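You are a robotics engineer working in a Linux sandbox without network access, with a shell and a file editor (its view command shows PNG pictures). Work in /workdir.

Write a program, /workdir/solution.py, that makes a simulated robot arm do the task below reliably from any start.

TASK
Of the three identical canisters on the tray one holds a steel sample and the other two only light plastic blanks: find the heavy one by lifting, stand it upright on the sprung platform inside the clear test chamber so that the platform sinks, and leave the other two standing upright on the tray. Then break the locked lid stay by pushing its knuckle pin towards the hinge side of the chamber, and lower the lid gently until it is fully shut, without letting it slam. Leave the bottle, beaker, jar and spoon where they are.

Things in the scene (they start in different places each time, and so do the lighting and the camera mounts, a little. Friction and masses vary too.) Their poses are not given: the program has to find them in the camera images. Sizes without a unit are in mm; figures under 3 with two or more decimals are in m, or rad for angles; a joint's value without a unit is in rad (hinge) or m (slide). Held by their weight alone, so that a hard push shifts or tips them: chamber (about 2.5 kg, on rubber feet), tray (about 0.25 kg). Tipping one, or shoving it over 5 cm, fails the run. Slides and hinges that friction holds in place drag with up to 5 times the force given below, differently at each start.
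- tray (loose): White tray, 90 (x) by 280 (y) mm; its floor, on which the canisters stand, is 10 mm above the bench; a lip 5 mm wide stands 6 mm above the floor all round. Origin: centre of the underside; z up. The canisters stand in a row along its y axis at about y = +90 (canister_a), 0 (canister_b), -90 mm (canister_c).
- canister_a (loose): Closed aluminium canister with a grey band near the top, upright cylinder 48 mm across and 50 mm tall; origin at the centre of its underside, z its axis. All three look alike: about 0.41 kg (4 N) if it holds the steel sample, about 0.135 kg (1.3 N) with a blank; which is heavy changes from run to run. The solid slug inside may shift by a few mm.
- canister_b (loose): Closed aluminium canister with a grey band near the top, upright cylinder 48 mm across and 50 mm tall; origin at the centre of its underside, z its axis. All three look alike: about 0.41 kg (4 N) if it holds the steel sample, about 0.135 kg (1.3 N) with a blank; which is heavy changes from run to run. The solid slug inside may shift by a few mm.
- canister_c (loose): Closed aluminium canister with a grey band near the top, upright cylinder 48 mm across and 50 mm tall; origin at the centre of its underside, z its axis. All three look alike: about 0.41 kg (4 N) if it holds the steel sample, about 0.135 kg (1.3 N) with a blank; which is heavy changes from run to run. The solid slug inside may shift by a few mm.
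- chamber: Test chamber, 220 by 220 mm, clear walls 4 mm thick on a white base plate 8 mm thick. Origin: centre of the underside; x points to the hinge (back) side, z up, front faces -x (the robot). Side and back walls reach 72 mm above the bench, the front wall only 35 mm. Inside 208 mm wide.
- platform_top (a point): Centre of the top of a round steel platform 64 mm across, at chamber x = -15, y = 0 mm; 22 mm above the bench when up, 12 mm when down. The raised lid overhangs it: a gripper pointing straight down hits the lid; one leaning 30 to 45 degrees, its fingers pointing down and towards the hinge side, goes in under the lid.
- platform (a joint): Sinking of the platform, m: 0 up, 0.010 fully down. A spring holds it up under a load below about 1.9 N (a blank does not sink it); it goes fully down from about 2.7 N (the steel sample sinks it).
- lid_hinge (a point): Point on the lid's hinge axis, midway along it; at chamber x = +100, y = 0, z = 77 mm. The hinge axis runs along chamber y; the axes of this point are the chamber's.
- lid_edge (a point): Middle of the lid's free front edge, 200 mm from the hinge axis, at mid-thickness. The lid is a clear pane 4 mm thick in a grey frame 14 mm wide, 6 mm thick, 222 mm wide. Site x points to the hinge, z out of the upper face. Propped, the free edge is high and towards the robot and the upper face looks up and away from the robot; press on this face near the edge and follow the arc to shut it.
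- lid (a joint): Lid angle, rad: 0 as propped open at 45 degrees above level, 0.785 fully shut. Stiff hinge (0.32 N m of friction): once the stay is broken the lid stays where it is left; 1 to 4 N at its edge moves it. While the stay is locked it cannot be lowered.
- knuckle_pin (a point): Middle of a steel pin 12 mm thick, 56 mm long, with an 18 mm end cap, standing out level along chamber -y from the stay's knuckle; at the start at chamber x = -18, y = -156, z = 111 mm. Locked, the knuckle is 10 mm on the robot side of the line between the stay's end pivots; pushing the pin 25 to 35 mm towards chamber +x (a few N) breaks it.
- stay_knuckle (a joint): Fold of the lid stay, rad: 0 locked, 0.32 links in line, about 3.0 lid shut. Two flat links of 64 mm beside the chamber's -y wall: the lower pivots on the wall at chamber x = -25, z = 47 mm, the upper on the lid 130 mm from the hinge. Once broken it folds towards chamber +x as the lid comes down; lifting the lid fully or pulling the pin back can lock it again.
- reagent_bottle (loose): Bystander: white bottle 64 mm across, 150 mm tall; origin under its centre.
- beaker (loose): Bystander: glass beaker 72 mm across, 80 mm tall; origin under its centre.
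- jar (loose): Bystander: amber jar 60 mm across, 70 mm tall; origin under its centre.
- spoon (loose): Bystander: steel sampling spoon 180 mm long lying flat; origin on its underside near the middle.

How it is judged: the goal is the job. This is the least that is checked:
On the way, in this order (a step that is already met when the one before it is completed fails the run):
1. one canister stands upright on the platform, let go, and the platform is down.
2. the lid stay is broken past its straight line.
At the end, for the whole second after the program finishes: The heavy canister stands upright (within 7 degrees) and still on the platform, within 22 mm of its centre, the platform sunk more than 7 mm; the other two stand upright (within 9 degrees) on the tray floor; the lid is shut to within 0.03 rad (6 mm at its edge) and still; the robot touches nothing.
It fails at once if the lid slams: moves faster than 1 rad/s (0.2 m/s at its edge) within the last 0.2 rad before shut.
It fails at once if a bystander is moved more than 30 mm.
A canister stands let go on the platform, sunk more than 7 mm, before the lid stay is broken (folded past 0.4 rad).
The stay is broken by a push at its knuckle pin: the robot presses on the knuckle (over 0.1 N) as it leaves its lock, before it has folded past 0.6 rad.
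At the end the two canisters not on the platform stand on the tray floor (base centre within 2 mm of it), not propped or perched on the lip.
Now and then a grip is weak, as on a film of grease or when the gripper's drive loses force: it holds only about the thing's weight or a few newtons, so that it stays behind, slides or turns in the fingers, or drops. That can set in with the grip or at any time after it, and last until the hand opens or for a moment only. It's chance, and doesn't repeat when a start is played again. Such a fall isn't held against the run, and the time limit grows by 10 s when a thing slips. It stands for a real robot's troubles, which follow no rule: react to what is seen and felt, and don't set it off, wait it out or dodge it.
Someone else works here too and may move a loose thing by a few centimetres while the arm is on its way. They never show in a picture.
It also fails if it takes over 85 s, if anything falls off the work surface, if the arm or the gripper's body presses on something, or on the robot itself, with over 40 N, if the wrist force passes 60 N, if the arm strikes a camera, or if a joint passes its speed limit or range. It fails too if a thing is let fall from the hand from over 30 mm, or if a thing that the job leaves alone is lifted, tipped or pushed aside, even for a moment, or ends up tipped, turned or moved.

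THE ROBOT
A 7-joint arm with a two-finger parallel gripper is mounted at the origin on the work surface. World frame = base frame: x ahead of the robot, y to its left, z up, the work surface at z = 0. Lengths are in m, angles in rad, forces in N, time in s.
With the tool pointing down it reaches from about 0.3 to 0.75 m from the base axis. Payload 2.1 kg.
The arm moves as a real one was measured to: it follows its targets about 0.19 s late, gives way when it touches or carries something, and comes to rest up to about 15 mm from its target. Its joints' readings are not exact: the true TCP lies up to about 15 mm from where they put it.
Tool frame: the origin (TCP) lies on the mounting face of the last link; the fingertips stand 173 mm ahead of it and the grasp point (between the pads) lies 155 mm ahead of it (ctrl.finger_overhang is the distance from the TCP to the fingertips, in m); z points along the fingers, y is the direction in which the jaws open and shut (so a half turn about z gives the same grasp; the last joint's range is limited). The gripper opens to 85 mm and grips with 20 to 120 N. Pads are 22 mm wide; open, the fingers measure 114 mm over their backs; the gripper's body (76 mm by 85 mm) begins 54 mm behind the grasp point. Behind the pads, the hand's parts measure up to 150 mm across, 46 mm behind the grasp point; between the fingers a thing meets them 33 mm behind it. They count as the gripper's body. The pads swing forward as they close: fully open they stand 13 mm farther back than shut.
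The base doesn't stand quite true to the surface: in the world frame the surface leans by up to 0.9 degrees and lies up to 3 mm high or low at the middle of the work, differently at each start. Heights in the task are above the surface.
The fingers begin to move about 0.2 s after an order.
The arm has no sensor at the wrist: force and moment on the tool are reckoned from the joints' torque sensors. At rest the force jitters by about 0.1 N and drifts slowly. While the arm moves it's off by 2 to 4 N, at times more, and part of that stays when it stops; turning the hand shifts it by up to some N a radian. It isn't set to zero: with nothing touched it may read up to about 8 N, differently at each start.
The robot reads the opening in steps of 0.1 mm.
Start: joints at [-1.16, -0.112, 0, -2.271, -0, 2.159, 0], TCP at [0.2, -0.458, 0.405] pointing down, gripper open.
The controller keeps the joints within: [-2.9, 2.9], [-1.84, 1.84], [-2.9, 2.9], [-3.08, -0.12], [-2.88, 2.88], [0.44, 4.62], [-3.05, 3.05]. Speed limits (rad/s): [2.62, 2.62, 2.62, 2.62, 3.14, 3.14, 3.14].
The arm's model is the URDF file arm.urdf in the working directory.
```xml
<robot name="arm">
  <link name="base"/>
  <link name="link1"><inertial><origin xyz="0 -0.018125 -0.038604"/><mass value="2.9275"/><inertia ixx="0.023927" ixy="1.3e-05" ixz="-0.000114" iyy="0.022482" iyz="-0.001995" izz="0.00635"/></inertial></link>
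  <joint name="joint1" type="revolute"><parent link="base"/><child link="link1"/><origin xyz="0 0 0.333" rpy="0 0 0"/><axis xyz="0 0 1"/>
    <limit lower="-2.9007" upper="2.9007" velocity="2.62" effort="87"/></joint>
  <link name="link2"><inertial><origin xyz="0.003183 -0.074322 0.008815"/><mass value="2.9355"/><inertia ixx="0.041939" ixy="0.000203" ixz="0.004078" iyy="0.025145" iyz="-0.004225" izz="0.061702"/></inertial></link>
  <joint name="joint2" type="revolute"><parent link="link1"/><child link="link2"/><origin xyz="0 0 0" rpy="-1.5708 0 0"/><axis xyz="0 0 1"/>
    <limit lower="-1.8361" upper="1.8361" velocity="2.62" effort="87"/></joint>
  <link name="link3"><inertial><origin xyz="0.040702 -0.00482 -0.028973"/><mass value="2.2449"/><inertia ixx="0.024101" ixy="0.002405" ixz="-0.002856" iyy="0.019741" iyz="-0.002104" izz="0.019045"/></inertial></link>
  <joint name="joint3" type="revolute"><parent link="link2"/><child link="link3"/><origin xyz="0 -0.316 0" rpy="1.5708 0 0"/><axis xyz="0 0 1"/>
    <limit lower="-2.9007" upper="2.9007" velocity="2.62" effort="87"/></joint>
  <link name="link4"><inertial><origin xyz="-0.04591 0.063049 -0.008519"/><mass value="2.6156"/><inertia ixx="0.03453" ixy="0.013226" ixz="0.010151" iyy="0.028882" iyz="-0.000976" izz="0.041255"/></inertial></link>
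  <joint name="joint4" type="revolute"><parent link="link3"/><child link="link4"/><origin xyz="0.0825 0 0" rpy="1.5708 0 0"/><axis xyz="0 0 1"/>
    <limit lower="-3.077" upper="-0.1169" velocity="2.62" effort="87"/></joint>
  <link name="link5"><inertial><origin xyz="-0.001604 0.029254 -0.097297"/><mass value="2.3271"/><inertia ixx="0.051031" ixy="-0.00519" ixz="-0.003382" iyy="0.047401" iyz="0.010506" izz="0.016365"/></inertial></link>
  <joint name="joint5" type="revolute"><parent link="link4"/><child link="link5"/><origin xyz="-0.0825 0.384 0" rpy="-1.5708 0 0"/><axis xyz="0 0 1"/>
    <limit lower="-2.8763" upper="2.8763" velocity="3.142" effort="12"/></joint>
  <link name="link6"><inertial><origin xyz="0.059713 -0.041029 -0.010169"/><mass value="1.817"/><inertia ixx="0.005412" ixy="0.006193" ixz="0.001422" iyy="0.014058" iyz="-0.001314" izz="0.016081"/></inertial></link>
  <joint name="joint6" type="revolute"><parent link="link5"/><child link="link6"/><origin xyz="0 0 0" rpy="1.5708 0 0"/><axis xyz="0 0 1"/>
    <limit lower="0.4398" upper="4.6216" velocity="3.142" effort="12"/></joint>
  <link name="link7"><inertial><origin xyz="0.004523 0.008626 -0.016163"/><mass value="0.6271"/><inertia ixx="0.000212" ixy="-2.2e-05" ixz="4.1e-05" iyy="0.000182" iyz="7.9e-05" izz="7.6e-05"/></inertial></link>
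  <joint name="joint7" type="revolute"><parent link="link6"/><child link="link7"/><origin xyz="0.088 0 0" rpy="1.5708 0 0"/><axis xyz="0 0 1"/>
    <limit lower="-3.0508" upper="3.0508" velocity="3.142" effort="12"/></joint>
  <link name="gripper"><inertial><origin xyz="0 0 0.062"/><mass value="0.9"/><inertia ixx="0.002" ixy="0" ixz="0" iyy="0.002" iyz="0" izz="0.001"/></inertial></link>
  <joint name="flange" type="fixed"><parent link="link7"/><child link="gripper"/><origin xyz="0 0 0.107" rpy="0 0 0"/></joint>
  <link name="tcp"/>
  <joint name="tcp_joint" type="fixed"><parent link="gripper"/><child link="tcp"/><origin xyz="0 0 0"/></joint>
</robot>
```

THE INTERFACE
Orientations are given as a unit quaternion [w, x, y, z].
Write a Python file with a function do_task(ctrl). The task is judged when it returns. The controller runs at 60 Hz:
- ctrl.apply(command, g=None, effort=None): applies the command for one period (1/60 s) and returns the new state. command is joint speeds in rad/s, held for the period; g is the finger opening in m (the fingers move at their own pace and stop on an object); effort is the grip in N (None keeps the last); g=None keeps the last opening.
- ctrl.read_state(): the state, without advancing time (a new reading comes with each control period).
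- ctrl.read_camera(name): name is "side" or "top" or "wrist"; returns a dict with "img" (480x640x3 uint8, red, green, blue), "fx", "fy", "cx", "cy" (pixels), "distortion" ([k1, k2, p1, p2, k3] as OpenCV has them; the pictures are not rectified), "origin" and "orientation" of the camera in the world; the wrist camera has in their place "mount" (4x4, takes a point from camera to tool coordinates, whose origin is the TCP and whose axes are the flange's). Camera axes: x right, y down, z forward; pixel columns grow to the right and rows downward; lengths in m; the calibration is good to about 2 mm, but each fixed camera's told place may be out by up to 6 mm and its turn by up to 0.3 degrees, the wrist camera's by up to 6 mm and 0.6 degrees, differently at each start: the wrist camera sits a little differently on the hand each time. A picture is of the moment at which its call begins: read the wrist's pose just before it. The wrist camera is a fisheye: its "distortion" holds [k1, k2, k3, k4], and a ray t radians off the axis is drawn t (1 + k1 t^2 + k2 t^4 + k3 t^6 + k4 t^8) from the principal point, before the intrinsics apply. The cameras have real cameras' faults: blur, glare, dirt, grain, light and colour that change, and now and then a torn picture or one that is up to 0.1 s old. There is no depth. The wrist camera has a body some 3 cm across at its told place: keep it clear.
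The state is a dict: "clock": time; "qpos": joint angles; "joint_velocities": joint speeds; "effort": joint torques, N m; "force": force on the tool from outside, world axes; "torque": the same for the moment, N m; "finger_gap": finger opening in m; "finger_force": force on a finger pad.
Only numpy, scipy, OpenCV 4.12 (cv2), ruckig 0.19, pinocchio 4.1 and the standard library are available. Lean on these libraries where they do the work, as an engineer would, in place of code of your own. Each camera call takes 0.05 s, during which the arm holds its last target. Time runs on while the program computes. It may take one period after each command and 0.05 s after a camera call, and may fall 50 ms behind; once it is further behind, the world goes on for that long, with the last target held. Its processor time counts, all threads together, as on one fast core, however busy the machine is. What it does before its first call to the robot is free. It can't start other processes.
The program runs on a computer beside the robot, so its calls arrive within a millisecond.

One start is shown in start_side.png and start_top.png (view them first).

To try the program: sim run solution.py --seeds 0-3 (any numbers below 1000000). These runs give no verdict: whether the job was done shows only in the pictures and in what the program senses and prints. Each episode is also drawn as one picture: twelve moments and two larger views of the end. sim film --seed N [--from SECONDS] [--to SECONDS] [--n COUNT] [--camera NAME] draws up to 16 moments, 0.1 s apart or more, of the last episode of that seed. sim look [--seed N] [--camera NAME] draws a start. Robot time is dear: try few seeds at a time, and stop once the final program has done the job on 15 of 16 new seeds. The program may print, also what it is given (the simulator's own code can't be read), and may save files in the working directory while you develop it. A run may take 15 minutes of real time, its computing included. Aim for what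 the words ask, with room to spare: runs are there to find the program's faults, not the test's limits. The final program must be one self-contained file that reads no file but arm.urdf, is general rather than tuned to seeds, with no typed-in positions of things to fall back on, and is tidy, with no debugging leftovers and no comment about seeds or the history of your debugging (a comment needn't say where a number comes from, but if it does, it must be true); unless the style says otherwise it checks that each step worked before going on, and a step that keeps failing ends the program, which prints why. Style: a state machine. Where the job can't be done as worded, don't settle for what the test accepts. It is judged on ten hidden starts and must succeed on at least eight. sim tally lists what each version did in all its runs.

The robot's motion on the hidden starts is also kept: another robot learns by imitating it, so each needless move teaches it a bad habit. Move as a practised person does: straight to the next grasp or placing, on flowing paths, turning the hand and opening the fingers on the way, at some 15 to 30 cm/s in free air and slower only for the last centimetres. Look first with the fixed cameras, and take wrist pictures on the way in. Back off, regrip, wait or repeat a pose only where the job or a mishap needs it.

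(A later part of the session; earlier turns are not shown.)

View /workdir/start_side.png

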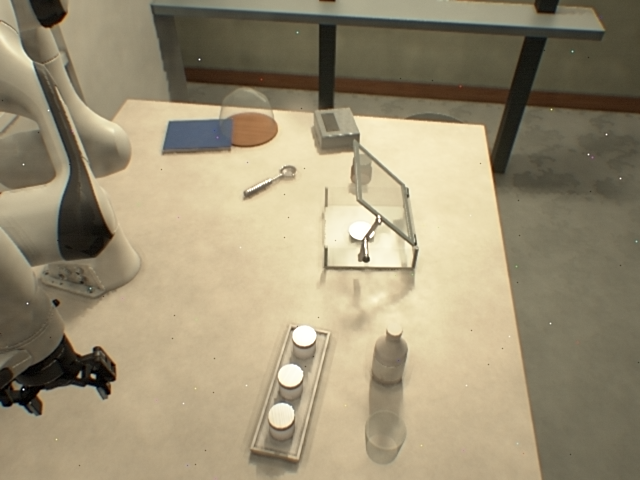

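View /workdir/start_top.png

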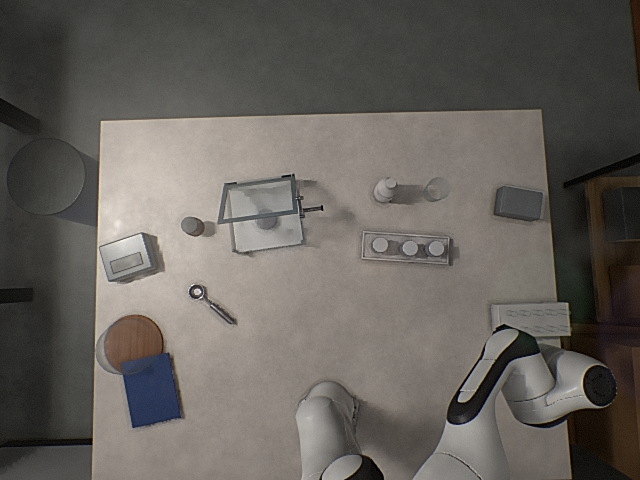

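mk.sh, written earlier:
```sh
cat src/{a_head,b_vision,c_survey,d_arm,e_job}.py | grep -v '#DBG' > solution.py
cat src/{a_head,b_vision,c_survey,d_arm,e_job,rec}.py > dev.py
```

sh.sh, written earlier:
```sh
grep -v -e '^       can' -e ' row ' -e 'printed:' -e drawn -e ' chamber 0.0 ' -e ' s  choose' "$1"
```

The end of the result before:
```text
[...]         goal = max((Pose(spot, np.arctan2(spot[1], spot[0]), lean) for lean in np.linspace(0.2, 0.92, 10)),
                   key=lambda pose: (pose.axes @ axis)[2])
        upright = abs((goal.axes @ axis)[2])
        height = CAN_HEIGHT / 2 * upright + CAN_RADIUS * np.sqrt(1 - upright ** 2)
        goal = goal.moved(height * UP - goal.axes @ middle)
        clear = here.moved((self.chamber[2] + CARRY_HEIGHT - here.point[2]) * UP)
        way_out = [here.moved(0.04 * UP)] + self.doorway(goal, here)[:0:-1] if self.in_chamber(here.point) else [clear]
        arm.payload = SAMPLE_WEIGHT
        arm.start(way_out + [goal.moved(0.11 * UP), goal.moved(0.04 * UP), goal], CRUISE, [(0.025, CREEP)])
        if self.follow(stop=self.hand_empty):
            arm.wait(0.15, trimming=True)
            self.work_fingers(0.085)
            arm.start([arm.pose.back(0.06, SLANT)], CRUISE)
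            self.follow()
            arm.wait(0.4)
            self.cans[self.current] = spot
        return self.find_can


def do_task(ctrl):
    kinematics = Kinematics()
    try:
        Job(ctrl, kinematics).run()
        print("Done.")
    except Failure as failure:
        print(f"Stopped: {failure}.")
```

```bash
cd /workdir && cat mk.sh sh.sh && wc -l src/*.py && cat src/a_head.py src/b_vision.py
```

```bash
cd /workdir && cat src/c_survey.py src/d_arm.py
```

```bash
cd /workdir && head -c 29000 src/e_job.py
```

```bash
cd /workdir && tail -c +29001 src/e_job.py; cat t18.py
```

```text
cat src/{a_head,b_vision,c_survey,d_arm,e_job}.py | grep -v '#DBG' > solution.py
cat src/{a_head,b_vision,c_survey,d_arm,e_job,rec}.py > dev.py
grep -v -e '^       can' -e ' row ' -e 'printed:' -e drawn -e ' chamber 0.0 ' -e ' s  choose' "$1"
   65 src/a_head.py
  260 src/b_vision.py
  111 src/c_survey.py
  238 src/d_arm.py
  623 src/e_job.py
   16 src/inj.py
   18 src/rec.py
   31 src/x1.py
 1362 total
"""Weigh three canisters, load the heavy one into the test chamber, break the lid stay, shut the lid.

Things are found by matching the outlines of their models to image edges: first in the fixed
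cameras, then, on the way in, in the wrist camera, which takes out the error of the arm's joint
readings. The job itself is the state machine in class Job.
"""
from collections import Counter, deque
from dataclasses import dataclass
from functools import partial
from itertools import islice, product
from operator import itemgetter

import cv2
import numpy as np
import pinocchio as pin
import ruckig
from scipy.interpolate import BSpline
from scipy.spatial.transform import Rotation

cv2.setNumThreads(1)

DT = 1 / 60
UP = np.array([0.0, 0.0, 1.0])

# The things, each in its own frame.
CAN_RADIUS, CAN_HEIGHT, CAN_BAND, CAN_PITCH = 0.024, 0.050, 0.038, 0.090
TRAY_HALF, TRAY_FLOOR, TRAY_RIM, TRAY_LIP = np.array([0.045, 0.140]), 0.010, 0.016, 0.005
PLATFORM, PLATFORM_RADIUS, PLATFORM_TRAVEL = np.array([-0.015, 0.0, 0.022]), 0.032, 0.010
HINGE, LID_LENGTH, LID_HALF_WIDTH = np.array([0.100, 0.0, 0.077]), 0.200, 0.111
LID_SHUT = np.pi / 4
PIN_RADIUS, PIN_LENGTH = 0.006, 0.056
STAY_FOOT, STAY_LINK, STAY_ON_LID = np.array([-0.025, -0.156, 0.047]), 0.064, 0.130
STAY_LOCKED, STAY_STRAIGHT = 0.109, 0.265    # lean of the lower link towards the hinge


def rot_z(angle):
    return pin.exp3(angle * UP)


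def wrapped(angle):
    return (angle + np.pi) % (2 * np.pi) - np.pi


def unit(v):
    return v / np.maximum(np.linalg.norm(v, axis=-1, keepdims=True), 1e-12)


def to_world(frame, points):
    """Carry points out of a level frame (x, y, z, yaw)."""
    return points @ rot_z(frame[3]).T + frame[:3]


def to_local(frame, points):
    return (points - frame[:3]) @ rot_z(frame[3])


def grid(*axes):
    return np.stack(np.meshgrid(*axes, indexing="ij"), -1).reshape(-1, len(axes))


def span(reach, step):
    n = round(reach / step)
    return np.arange(-n, n + 1) * step


# ---------------------------------------------------------------- pictures

class View:
    """A picture with its camera's pose, and the edges in it."""

    def __init__(self, shot, camera_to_world=None):
        self.fisheye = "mount" in shot
        if not self.fisheye:
            camera_to_world = np.eye(4)
            camera_to_world[:3, :3] = Rotation.from_quat(np.roll(shot["orientation"], -1)).as_matrix()
            camera_to_world[:3, 3] = shot["origin"]
        self.axes, self.eye = camera_to_world[:3, :3], camera_to_world[:3, 3]
        self.matrix = np.array([[shot["fx"], 0, shot["cx"]], [0, shot["fy"], shot["cy"]], [0, 0, 1]])
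        self.distortion = np.asarray(shot["distortion"], float)
        grey = cv2.cvtColor(shot["img"], cv2.COLOR_RGB2GRAY).astype(np.float32)
        grey = cv2.GaussianBlur(grey, (0, 0), 0.8)
        level = 8 * (cv2.blur(grey, (15, 15)) + 12)
        self.gx = cv2.Sobel(grey, cv2.CV_32F, 1, 0) / level
        self.gy = cv2.Sobel(grey, cv2.CV_32F, 0, 1) / level
        middle = np.s_[120:360:4, 160:480:4]
        grain = np.median(np.hypot(self.gx[middle], self.gy[middle]))
        self.faint = float(max(2.5 * grain, 0.012))
        self._fields = {}
        self.hidden = None

    def project(self, points):
        local = ((points - self.eye) @ self.axes).reshape(-1, 1, 3)
        local[..., 2] = np.maximum(local[..., 2], 1e-4)
        projector = cv2.fisheye.projectPoints if self.fisheye else cv2.projectPoints
        pixels = projector(local, np.zeros(3), np.zeros(3), self.matrix, self.distortion)[0]
        return pixels.reshape(-1, 2)

    def hide(self, points):
        """Disregard whatever lies behind the hull of these points."""
        self.hidden = np.zeros(self.gx.shape, np.uint8)
        cv2.fillConvexPoly(self.hidden, cv2.convexHull(self.project(points).astype(np.int32)), 1)

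    def shows(self, pixels):
        shown = np.all((pixels > 0) & (pixels < self.gx.shape[::-1]), axis=1)
        if self.hidden is not None:
            shown &= sample(self.hidden, pixels[None])[0] == 0
        return shown

    def edge_field(self, blur):
        """Edge direction as a doubled angle (so light-dark equals dark-light), strength saturating at 1."""
        if 0 not in self._fields:
            xx, yy = self.gx * self.gx, self.gy * self.gy
            norm = xx + yy + self.faint ** 2
            self._fields[0] = cv2.merge([(xx - yy) / norm, 2 * self.gx * self.gy / norm])
        if blur not in self._fields:
            self._fields[blur] = cv2.GaussianBlur(self._fields[0], (0, 0), blur)
        return self._fields[blur]


def sample(image, pixels):
    return cv2.remap(image, pixels.astype(np.float32), None, cv2.INTER_LINEAR)


# ---------------------------------------------------------------- outlines
# An outline is an array of rows (point, tangent). A model is a function of
# (parameters, eye) that gives the outline seen from that eye, in the world.

def line(a, b, count):
    a, b = np.asarray(a, float), np.asarray(b, float)
    along = (np.arange(count)[:, None] + 0.5) / count
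    return np.hstack([a + along * (b - a), np.tile(unit(b - a), (count, 1))])


def arc(centre, radius, angles):
    c, s, zero = np.cos(angles), np.sin(angles), np.zeros_like(angles)
    return np.hstack([centre + radius * np.stack([c, s, zero], 1), np.stack([-s, c, zero], 1)])


def bar(a, b, eye, count, half_sides=None, radius=0.0):
    """The two silhouette edges of a square-edged or round bar."""
    axis = line(a, b, count)
    across = unit(np.cross(axis[0, 3:], axis[0, :3] - eye))
    offset = radius * across
    if half_sides is not None:
        offset = np.sign(half_sides @ across) @ half_sides
    offset = np.r_[offset, 0, 0, 0]
    return np.vstack([axis + offset, axis - offset])


def placed(frame, parts):
    outline, turn = np.vstack(parts), rot_z(frame[3])
    return np.hstack([outline[:, :3] @ turn.T + frame[:3], outline[:, 3:] @ turn.T])


def lid_axes(angle):
    """Directions from the hinge to the free edge and out of the upper face."""
    slope = LID_SHUT - angle
    return np.array([-np.cos(slope), 0, np.sin(slope)]), np.array([np.sin(slope), 0, np.cos(slope)])


def lid_parts(angle, eye):
    out, normal = lid_axes(angle)
    side = np.array([0.0, 1.0, 0.0])
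    near, far, wide = HINGE + 0.007 * out, HINGE + (LID_LENGTH - 0.007) * out, (LID_HALF_WIDTH - 0.007) * side
    crosswise, lengthwise = np.array([0.007 * out, 0.003 * normal]), np.array([0.007 * side, 0.003 * normal])
    return [bar(far - 0.9 * wide, far + 0.9 * wide, eye, 12, crosswise),
            bar(near + wide + 0.01 * out, far + wide - 0.01 * out, eye, 10, lengthwise),
            bar(near - wide + 0.01 * out, far - wide - 0.01 * out, eye, 10, lengthwise)]


def pin_parts(centre, eye):
    half = np.array([0.0, PIN_LENGTH / 2 - 0.003, 0.0])
    cap = arc(np.zeros(3), 0.009, np.linspace(0, 2 * np.pi, 8, endpoint=False))[:, [0, 2, 1, 3, 5, 4]]
    cap[:, :3] += centre - [0, PIN_LENGTH / 2 + 0.002, 0]
    return [bar(centre - half, centre + half, eye, 6, radius=PIN_RADIUS), cap]


def body_parts(eye):
    """The corner posts and the base plate's front and stay-side edges."""
    section = np.array([[0.003, 0, 0], [0, 0.003, 0]])
    parts = [bar([x, y, 0.012], [x, y, 0.070], eye, 6, section) for x, y in product((-0.107, 0.107), repeat=2)]
    return parts + [line([-0.11, -0.1, 0.008], [-0.11, 0.1, 0.008], 12),
                    line([-0.1, -0.11, 0.008], [0.1, -0.11, 0.008], 12)]


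def stay_geometry(swing):
    """The pin's centre and the lid's angle when the stay's lower link leans by swing towards the hinge."""
    centre = STAY_FOOT + STAY_LINK * np.array([np.sin(swing), 0.0, np.cos(swing)])
    back, _, rise = (centre - HINGE) * [-1, 0, 1]
    apart = np.hypot(back, rise)
    corner = np.arccos(np.clip((STAY_ON_LID ** 2 + apart ** 2 - STAY_LINK ** 2) / (2 * STAY_ON_LID * apart), -1, 1))
    return centre, LID_SHUT - np.arctan2(rise, back) - corner


def chamber_model(frame, eye, empty=True):
    """The whole chamber; parameters (x, y, z, yaw) and, if the stay may be broken, its swing."""
    eye = to_local(frame, eye)
    centre, angle = stay_geometry(frame[4] if len(frame) > 4 else STAY_LOCKED)
    parts = lid_parts(angle, eye) + body_parts(eye) + pin_parts(centre, eye)
    if empty:
        parts.append(arc(PLATFORM, PLATFORM_RADIUS, np.linspace(0, 2 * np.pi, 24, endpoint=False)))
    return placed(frame, parts)


def tray_model(frame, eye):
    """Outer and inner edge of the tray's lip; parameters (x, y, z, yaw)."""
    parts = []
    for x, y in (TRAY_HALF, TRAY_HALF - TRAY_LIP):
        for s in (-1, 1):
            parts += [line([s * x, -y, TRAY_RIM], [s * x, y, TRAY_RIM], 12),
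                      line([-x, s * y, TRAY_RIM], [x, s * y, TRAY_RIM], 6)]
    return placed(frame, parts)


def can_model(base, eye):
    """An upright canister; parameters (x, y, z). The band's lower edge comes last."""
    towards = eye - base
    bearing = np.arctan2(towards[1], towards[0])
    graze = np.arccos(min(CAN_RADIUS / np.hypot(*towards[:2]), 1.0))
    near_side = bearing + graze * np.linspace(-0.85, 0.85, 8)
    top = base + CAN_HEIGHT * UP
    facing, averted = (top, base) if towards[2] > CAN_HEIGHT / 2 else (base, top)
    flanks = [line(foot, foot + CAN_HEIGHT * UP, 9)
              for foot in arc(base, CAN_RADIUS, bearing + np.array([-graze, graze]))[:, :3]]
    return np.vstack([arc(facing, CAN_RADIUS, bearing + np.linspace(0, 2 * np.pi, 32, endpoint=False)),
                      arc(averted, CAN_RADIUS, near_side), *flanks, arc(base + CAN_BAND * UP, CAN_RADIUS, near_side)])


def tumbled_axes(params):
    return pin.rpy.rpyToMatrix(0.0, params[3], params[4])


def tumbled_model(params, eye):
    """A canister in any attitude; parameters (x, y, z of its middle, tilt, bearing of the tilt)."""
    turn = tumbled_axes(params)
    outline = can_model(-CAN_HEIGHT / 2 * UP, (eye - params[:3]) @ turn)
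    outline = np.vstack([outline[:32:2], outline[32:]])    # so that an end seen edge-on can't carry the match
    return np.hstack([outline[:, :3] @ turn.T + params[:3], outline[:, 3:] @ turn.T])


def band_model(params, eye):
    return tumbled_model(params, eye)[-8:]


def row_model(shift, eye, bases):
    """Several canisters shifted as one; parameters (x, y, z)."""
    return np.vstack([can_model(base + shift, eye)[::2] for base in bases])


def pads_model(shift, _eye):
    """Silhouette of the fully open finger pads in the tool frame, shifted by (x, y, z)."""
    x, inner, outer, tip = 0.011, 0.0427, 0.0497, 0.1604
    parts = []
    for s in (-1, 1):
        parts += [line([x, s * inner, tip - 0.024], [x, s * inner, tip], 8),
                  line([-x, s * inner, tip], [x, s * inner, tip], 8),
                  line([-x, s * inner, tip], [-x, s * outer, tip], 4),
                  line([-x, s * outer, tip - 0.014], [-x, s * outer, tip], 4)]
    return placed(np.r_[shift, 0.0], parts)


# ---------------------------------------------------------------- matching
# A match is a pair (parameters, score).

SCORE = itemgetter(1)


class Sighting:
    """A model's outline in one view, linearised in the parameters."""

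    def __init__(self, view, model, params):
        self.view = view
        outline = model(params, view.eye)
        nudged = [model(params + 1e-4 * e, view.eye)[:, :3] for e in np.eye(len(params))]
        points = np.vstack([outline[:, :3], outline[:, :3] + 1e-4 * outline[:, 3:], *nudged])
        pixels, ahead, *moved = view.project(points).reshape(-1, len(outline), 2)
        shown = view.shows(pixels)
        if shown.sum() < 8:
            shown[:] = True
        self.pixels = pixels[shown]
        self.normals = unit(ahead - pixels)[shown, ::-1] * [1, -1]
        self.slopes = (np.array(moved) - pixels)[:, shown] / 1e-4

    def scores(self, steps, blur=0):
        """Mean edge agreement (1 at best, about 0 by chance) for each row of parameter steps."""
        moves = steps.astype(np.float32) @ self.slopes.reshape(len(self.slopes), -1).astype(np.float32)
        pixels = self.pixels.astype(np.float32) + moves.reshape(len(steps), -1, 2)
        nx, ny = self.normals.T
        wanted = np.stack([nx * nx - ny * ny, 2 * nx * ny], 1).astype(np.float32)
        found = sample(self.view.edge_field(blur), pixels)
        return found.reshape(len(steps), -1) @ wanted.ravel() / len(wanted)

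    def gaps(self, reach):
        """Distance along each normal to the best edge within reach (pixels), and a weight for it."""
        offsets = span(reach, 0.25)
        pixels = self.pixels[:, None] + offsets[:, None] * self.normals[:, None]
        gx, gy = sample(self.view.gx, pixels), sample(self.view.gy, pixels)
        across = np.abs(gx * self.normals[:, :1] + gy * self.normals[:, 1:])
        peak = np.zeros_like(across)
        peak[:, 1:-1] = across[:, 1:-1] * (across[:, 1:-1] >= np.maximum(across[:, :-2], across[:, 2:]))
        quality = peak ** 4 / (gx ** 2 + gy ** 2 + self.view.faint ** 2) ** 2
        best = np.argmax(quality * np.sqrt(peak) * np.exp(-(offsets / reach) ** 2), 1)
        return offsets[best], quality[np.arange(len(best)), best]


def best_step(view, model, params, steps, blur):
    scores = Sighting(view, model, params).scores(steps, blur)
    return params + steps[np.argmax(scores)], scores.max()


def refine(view, model, params, spread, reaches=(3, 2, 2)):
    """Robust Gauss-Newton fit to the nearest edges, held loosely (by spread) to the first guess."""
    guess, prior = params, np.diag(np.asarray(spread, float) ** -2)
    for reach in reaches:
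        sighting = Sighting(view, model, params)
        gaps, quality = sighting.gaps(reach)
        jacobian = np.einsum("knd,nd->nk", sighting.slopes, sighting.normals)
        step = np.zeros(len(params))
        for scale in (reach, 1.0, 0.7):
            weighted = jacobian.T * quality / (1 + ((gaps - jacobian @ step) / scale) ** 2)
            step = np.linalg.solve(weighted @ jacobian + prior, weighted @ gaps + prior @ (guess - params))
        params = params + step
    return params, float(sighting.scores(step[None])[0])
```

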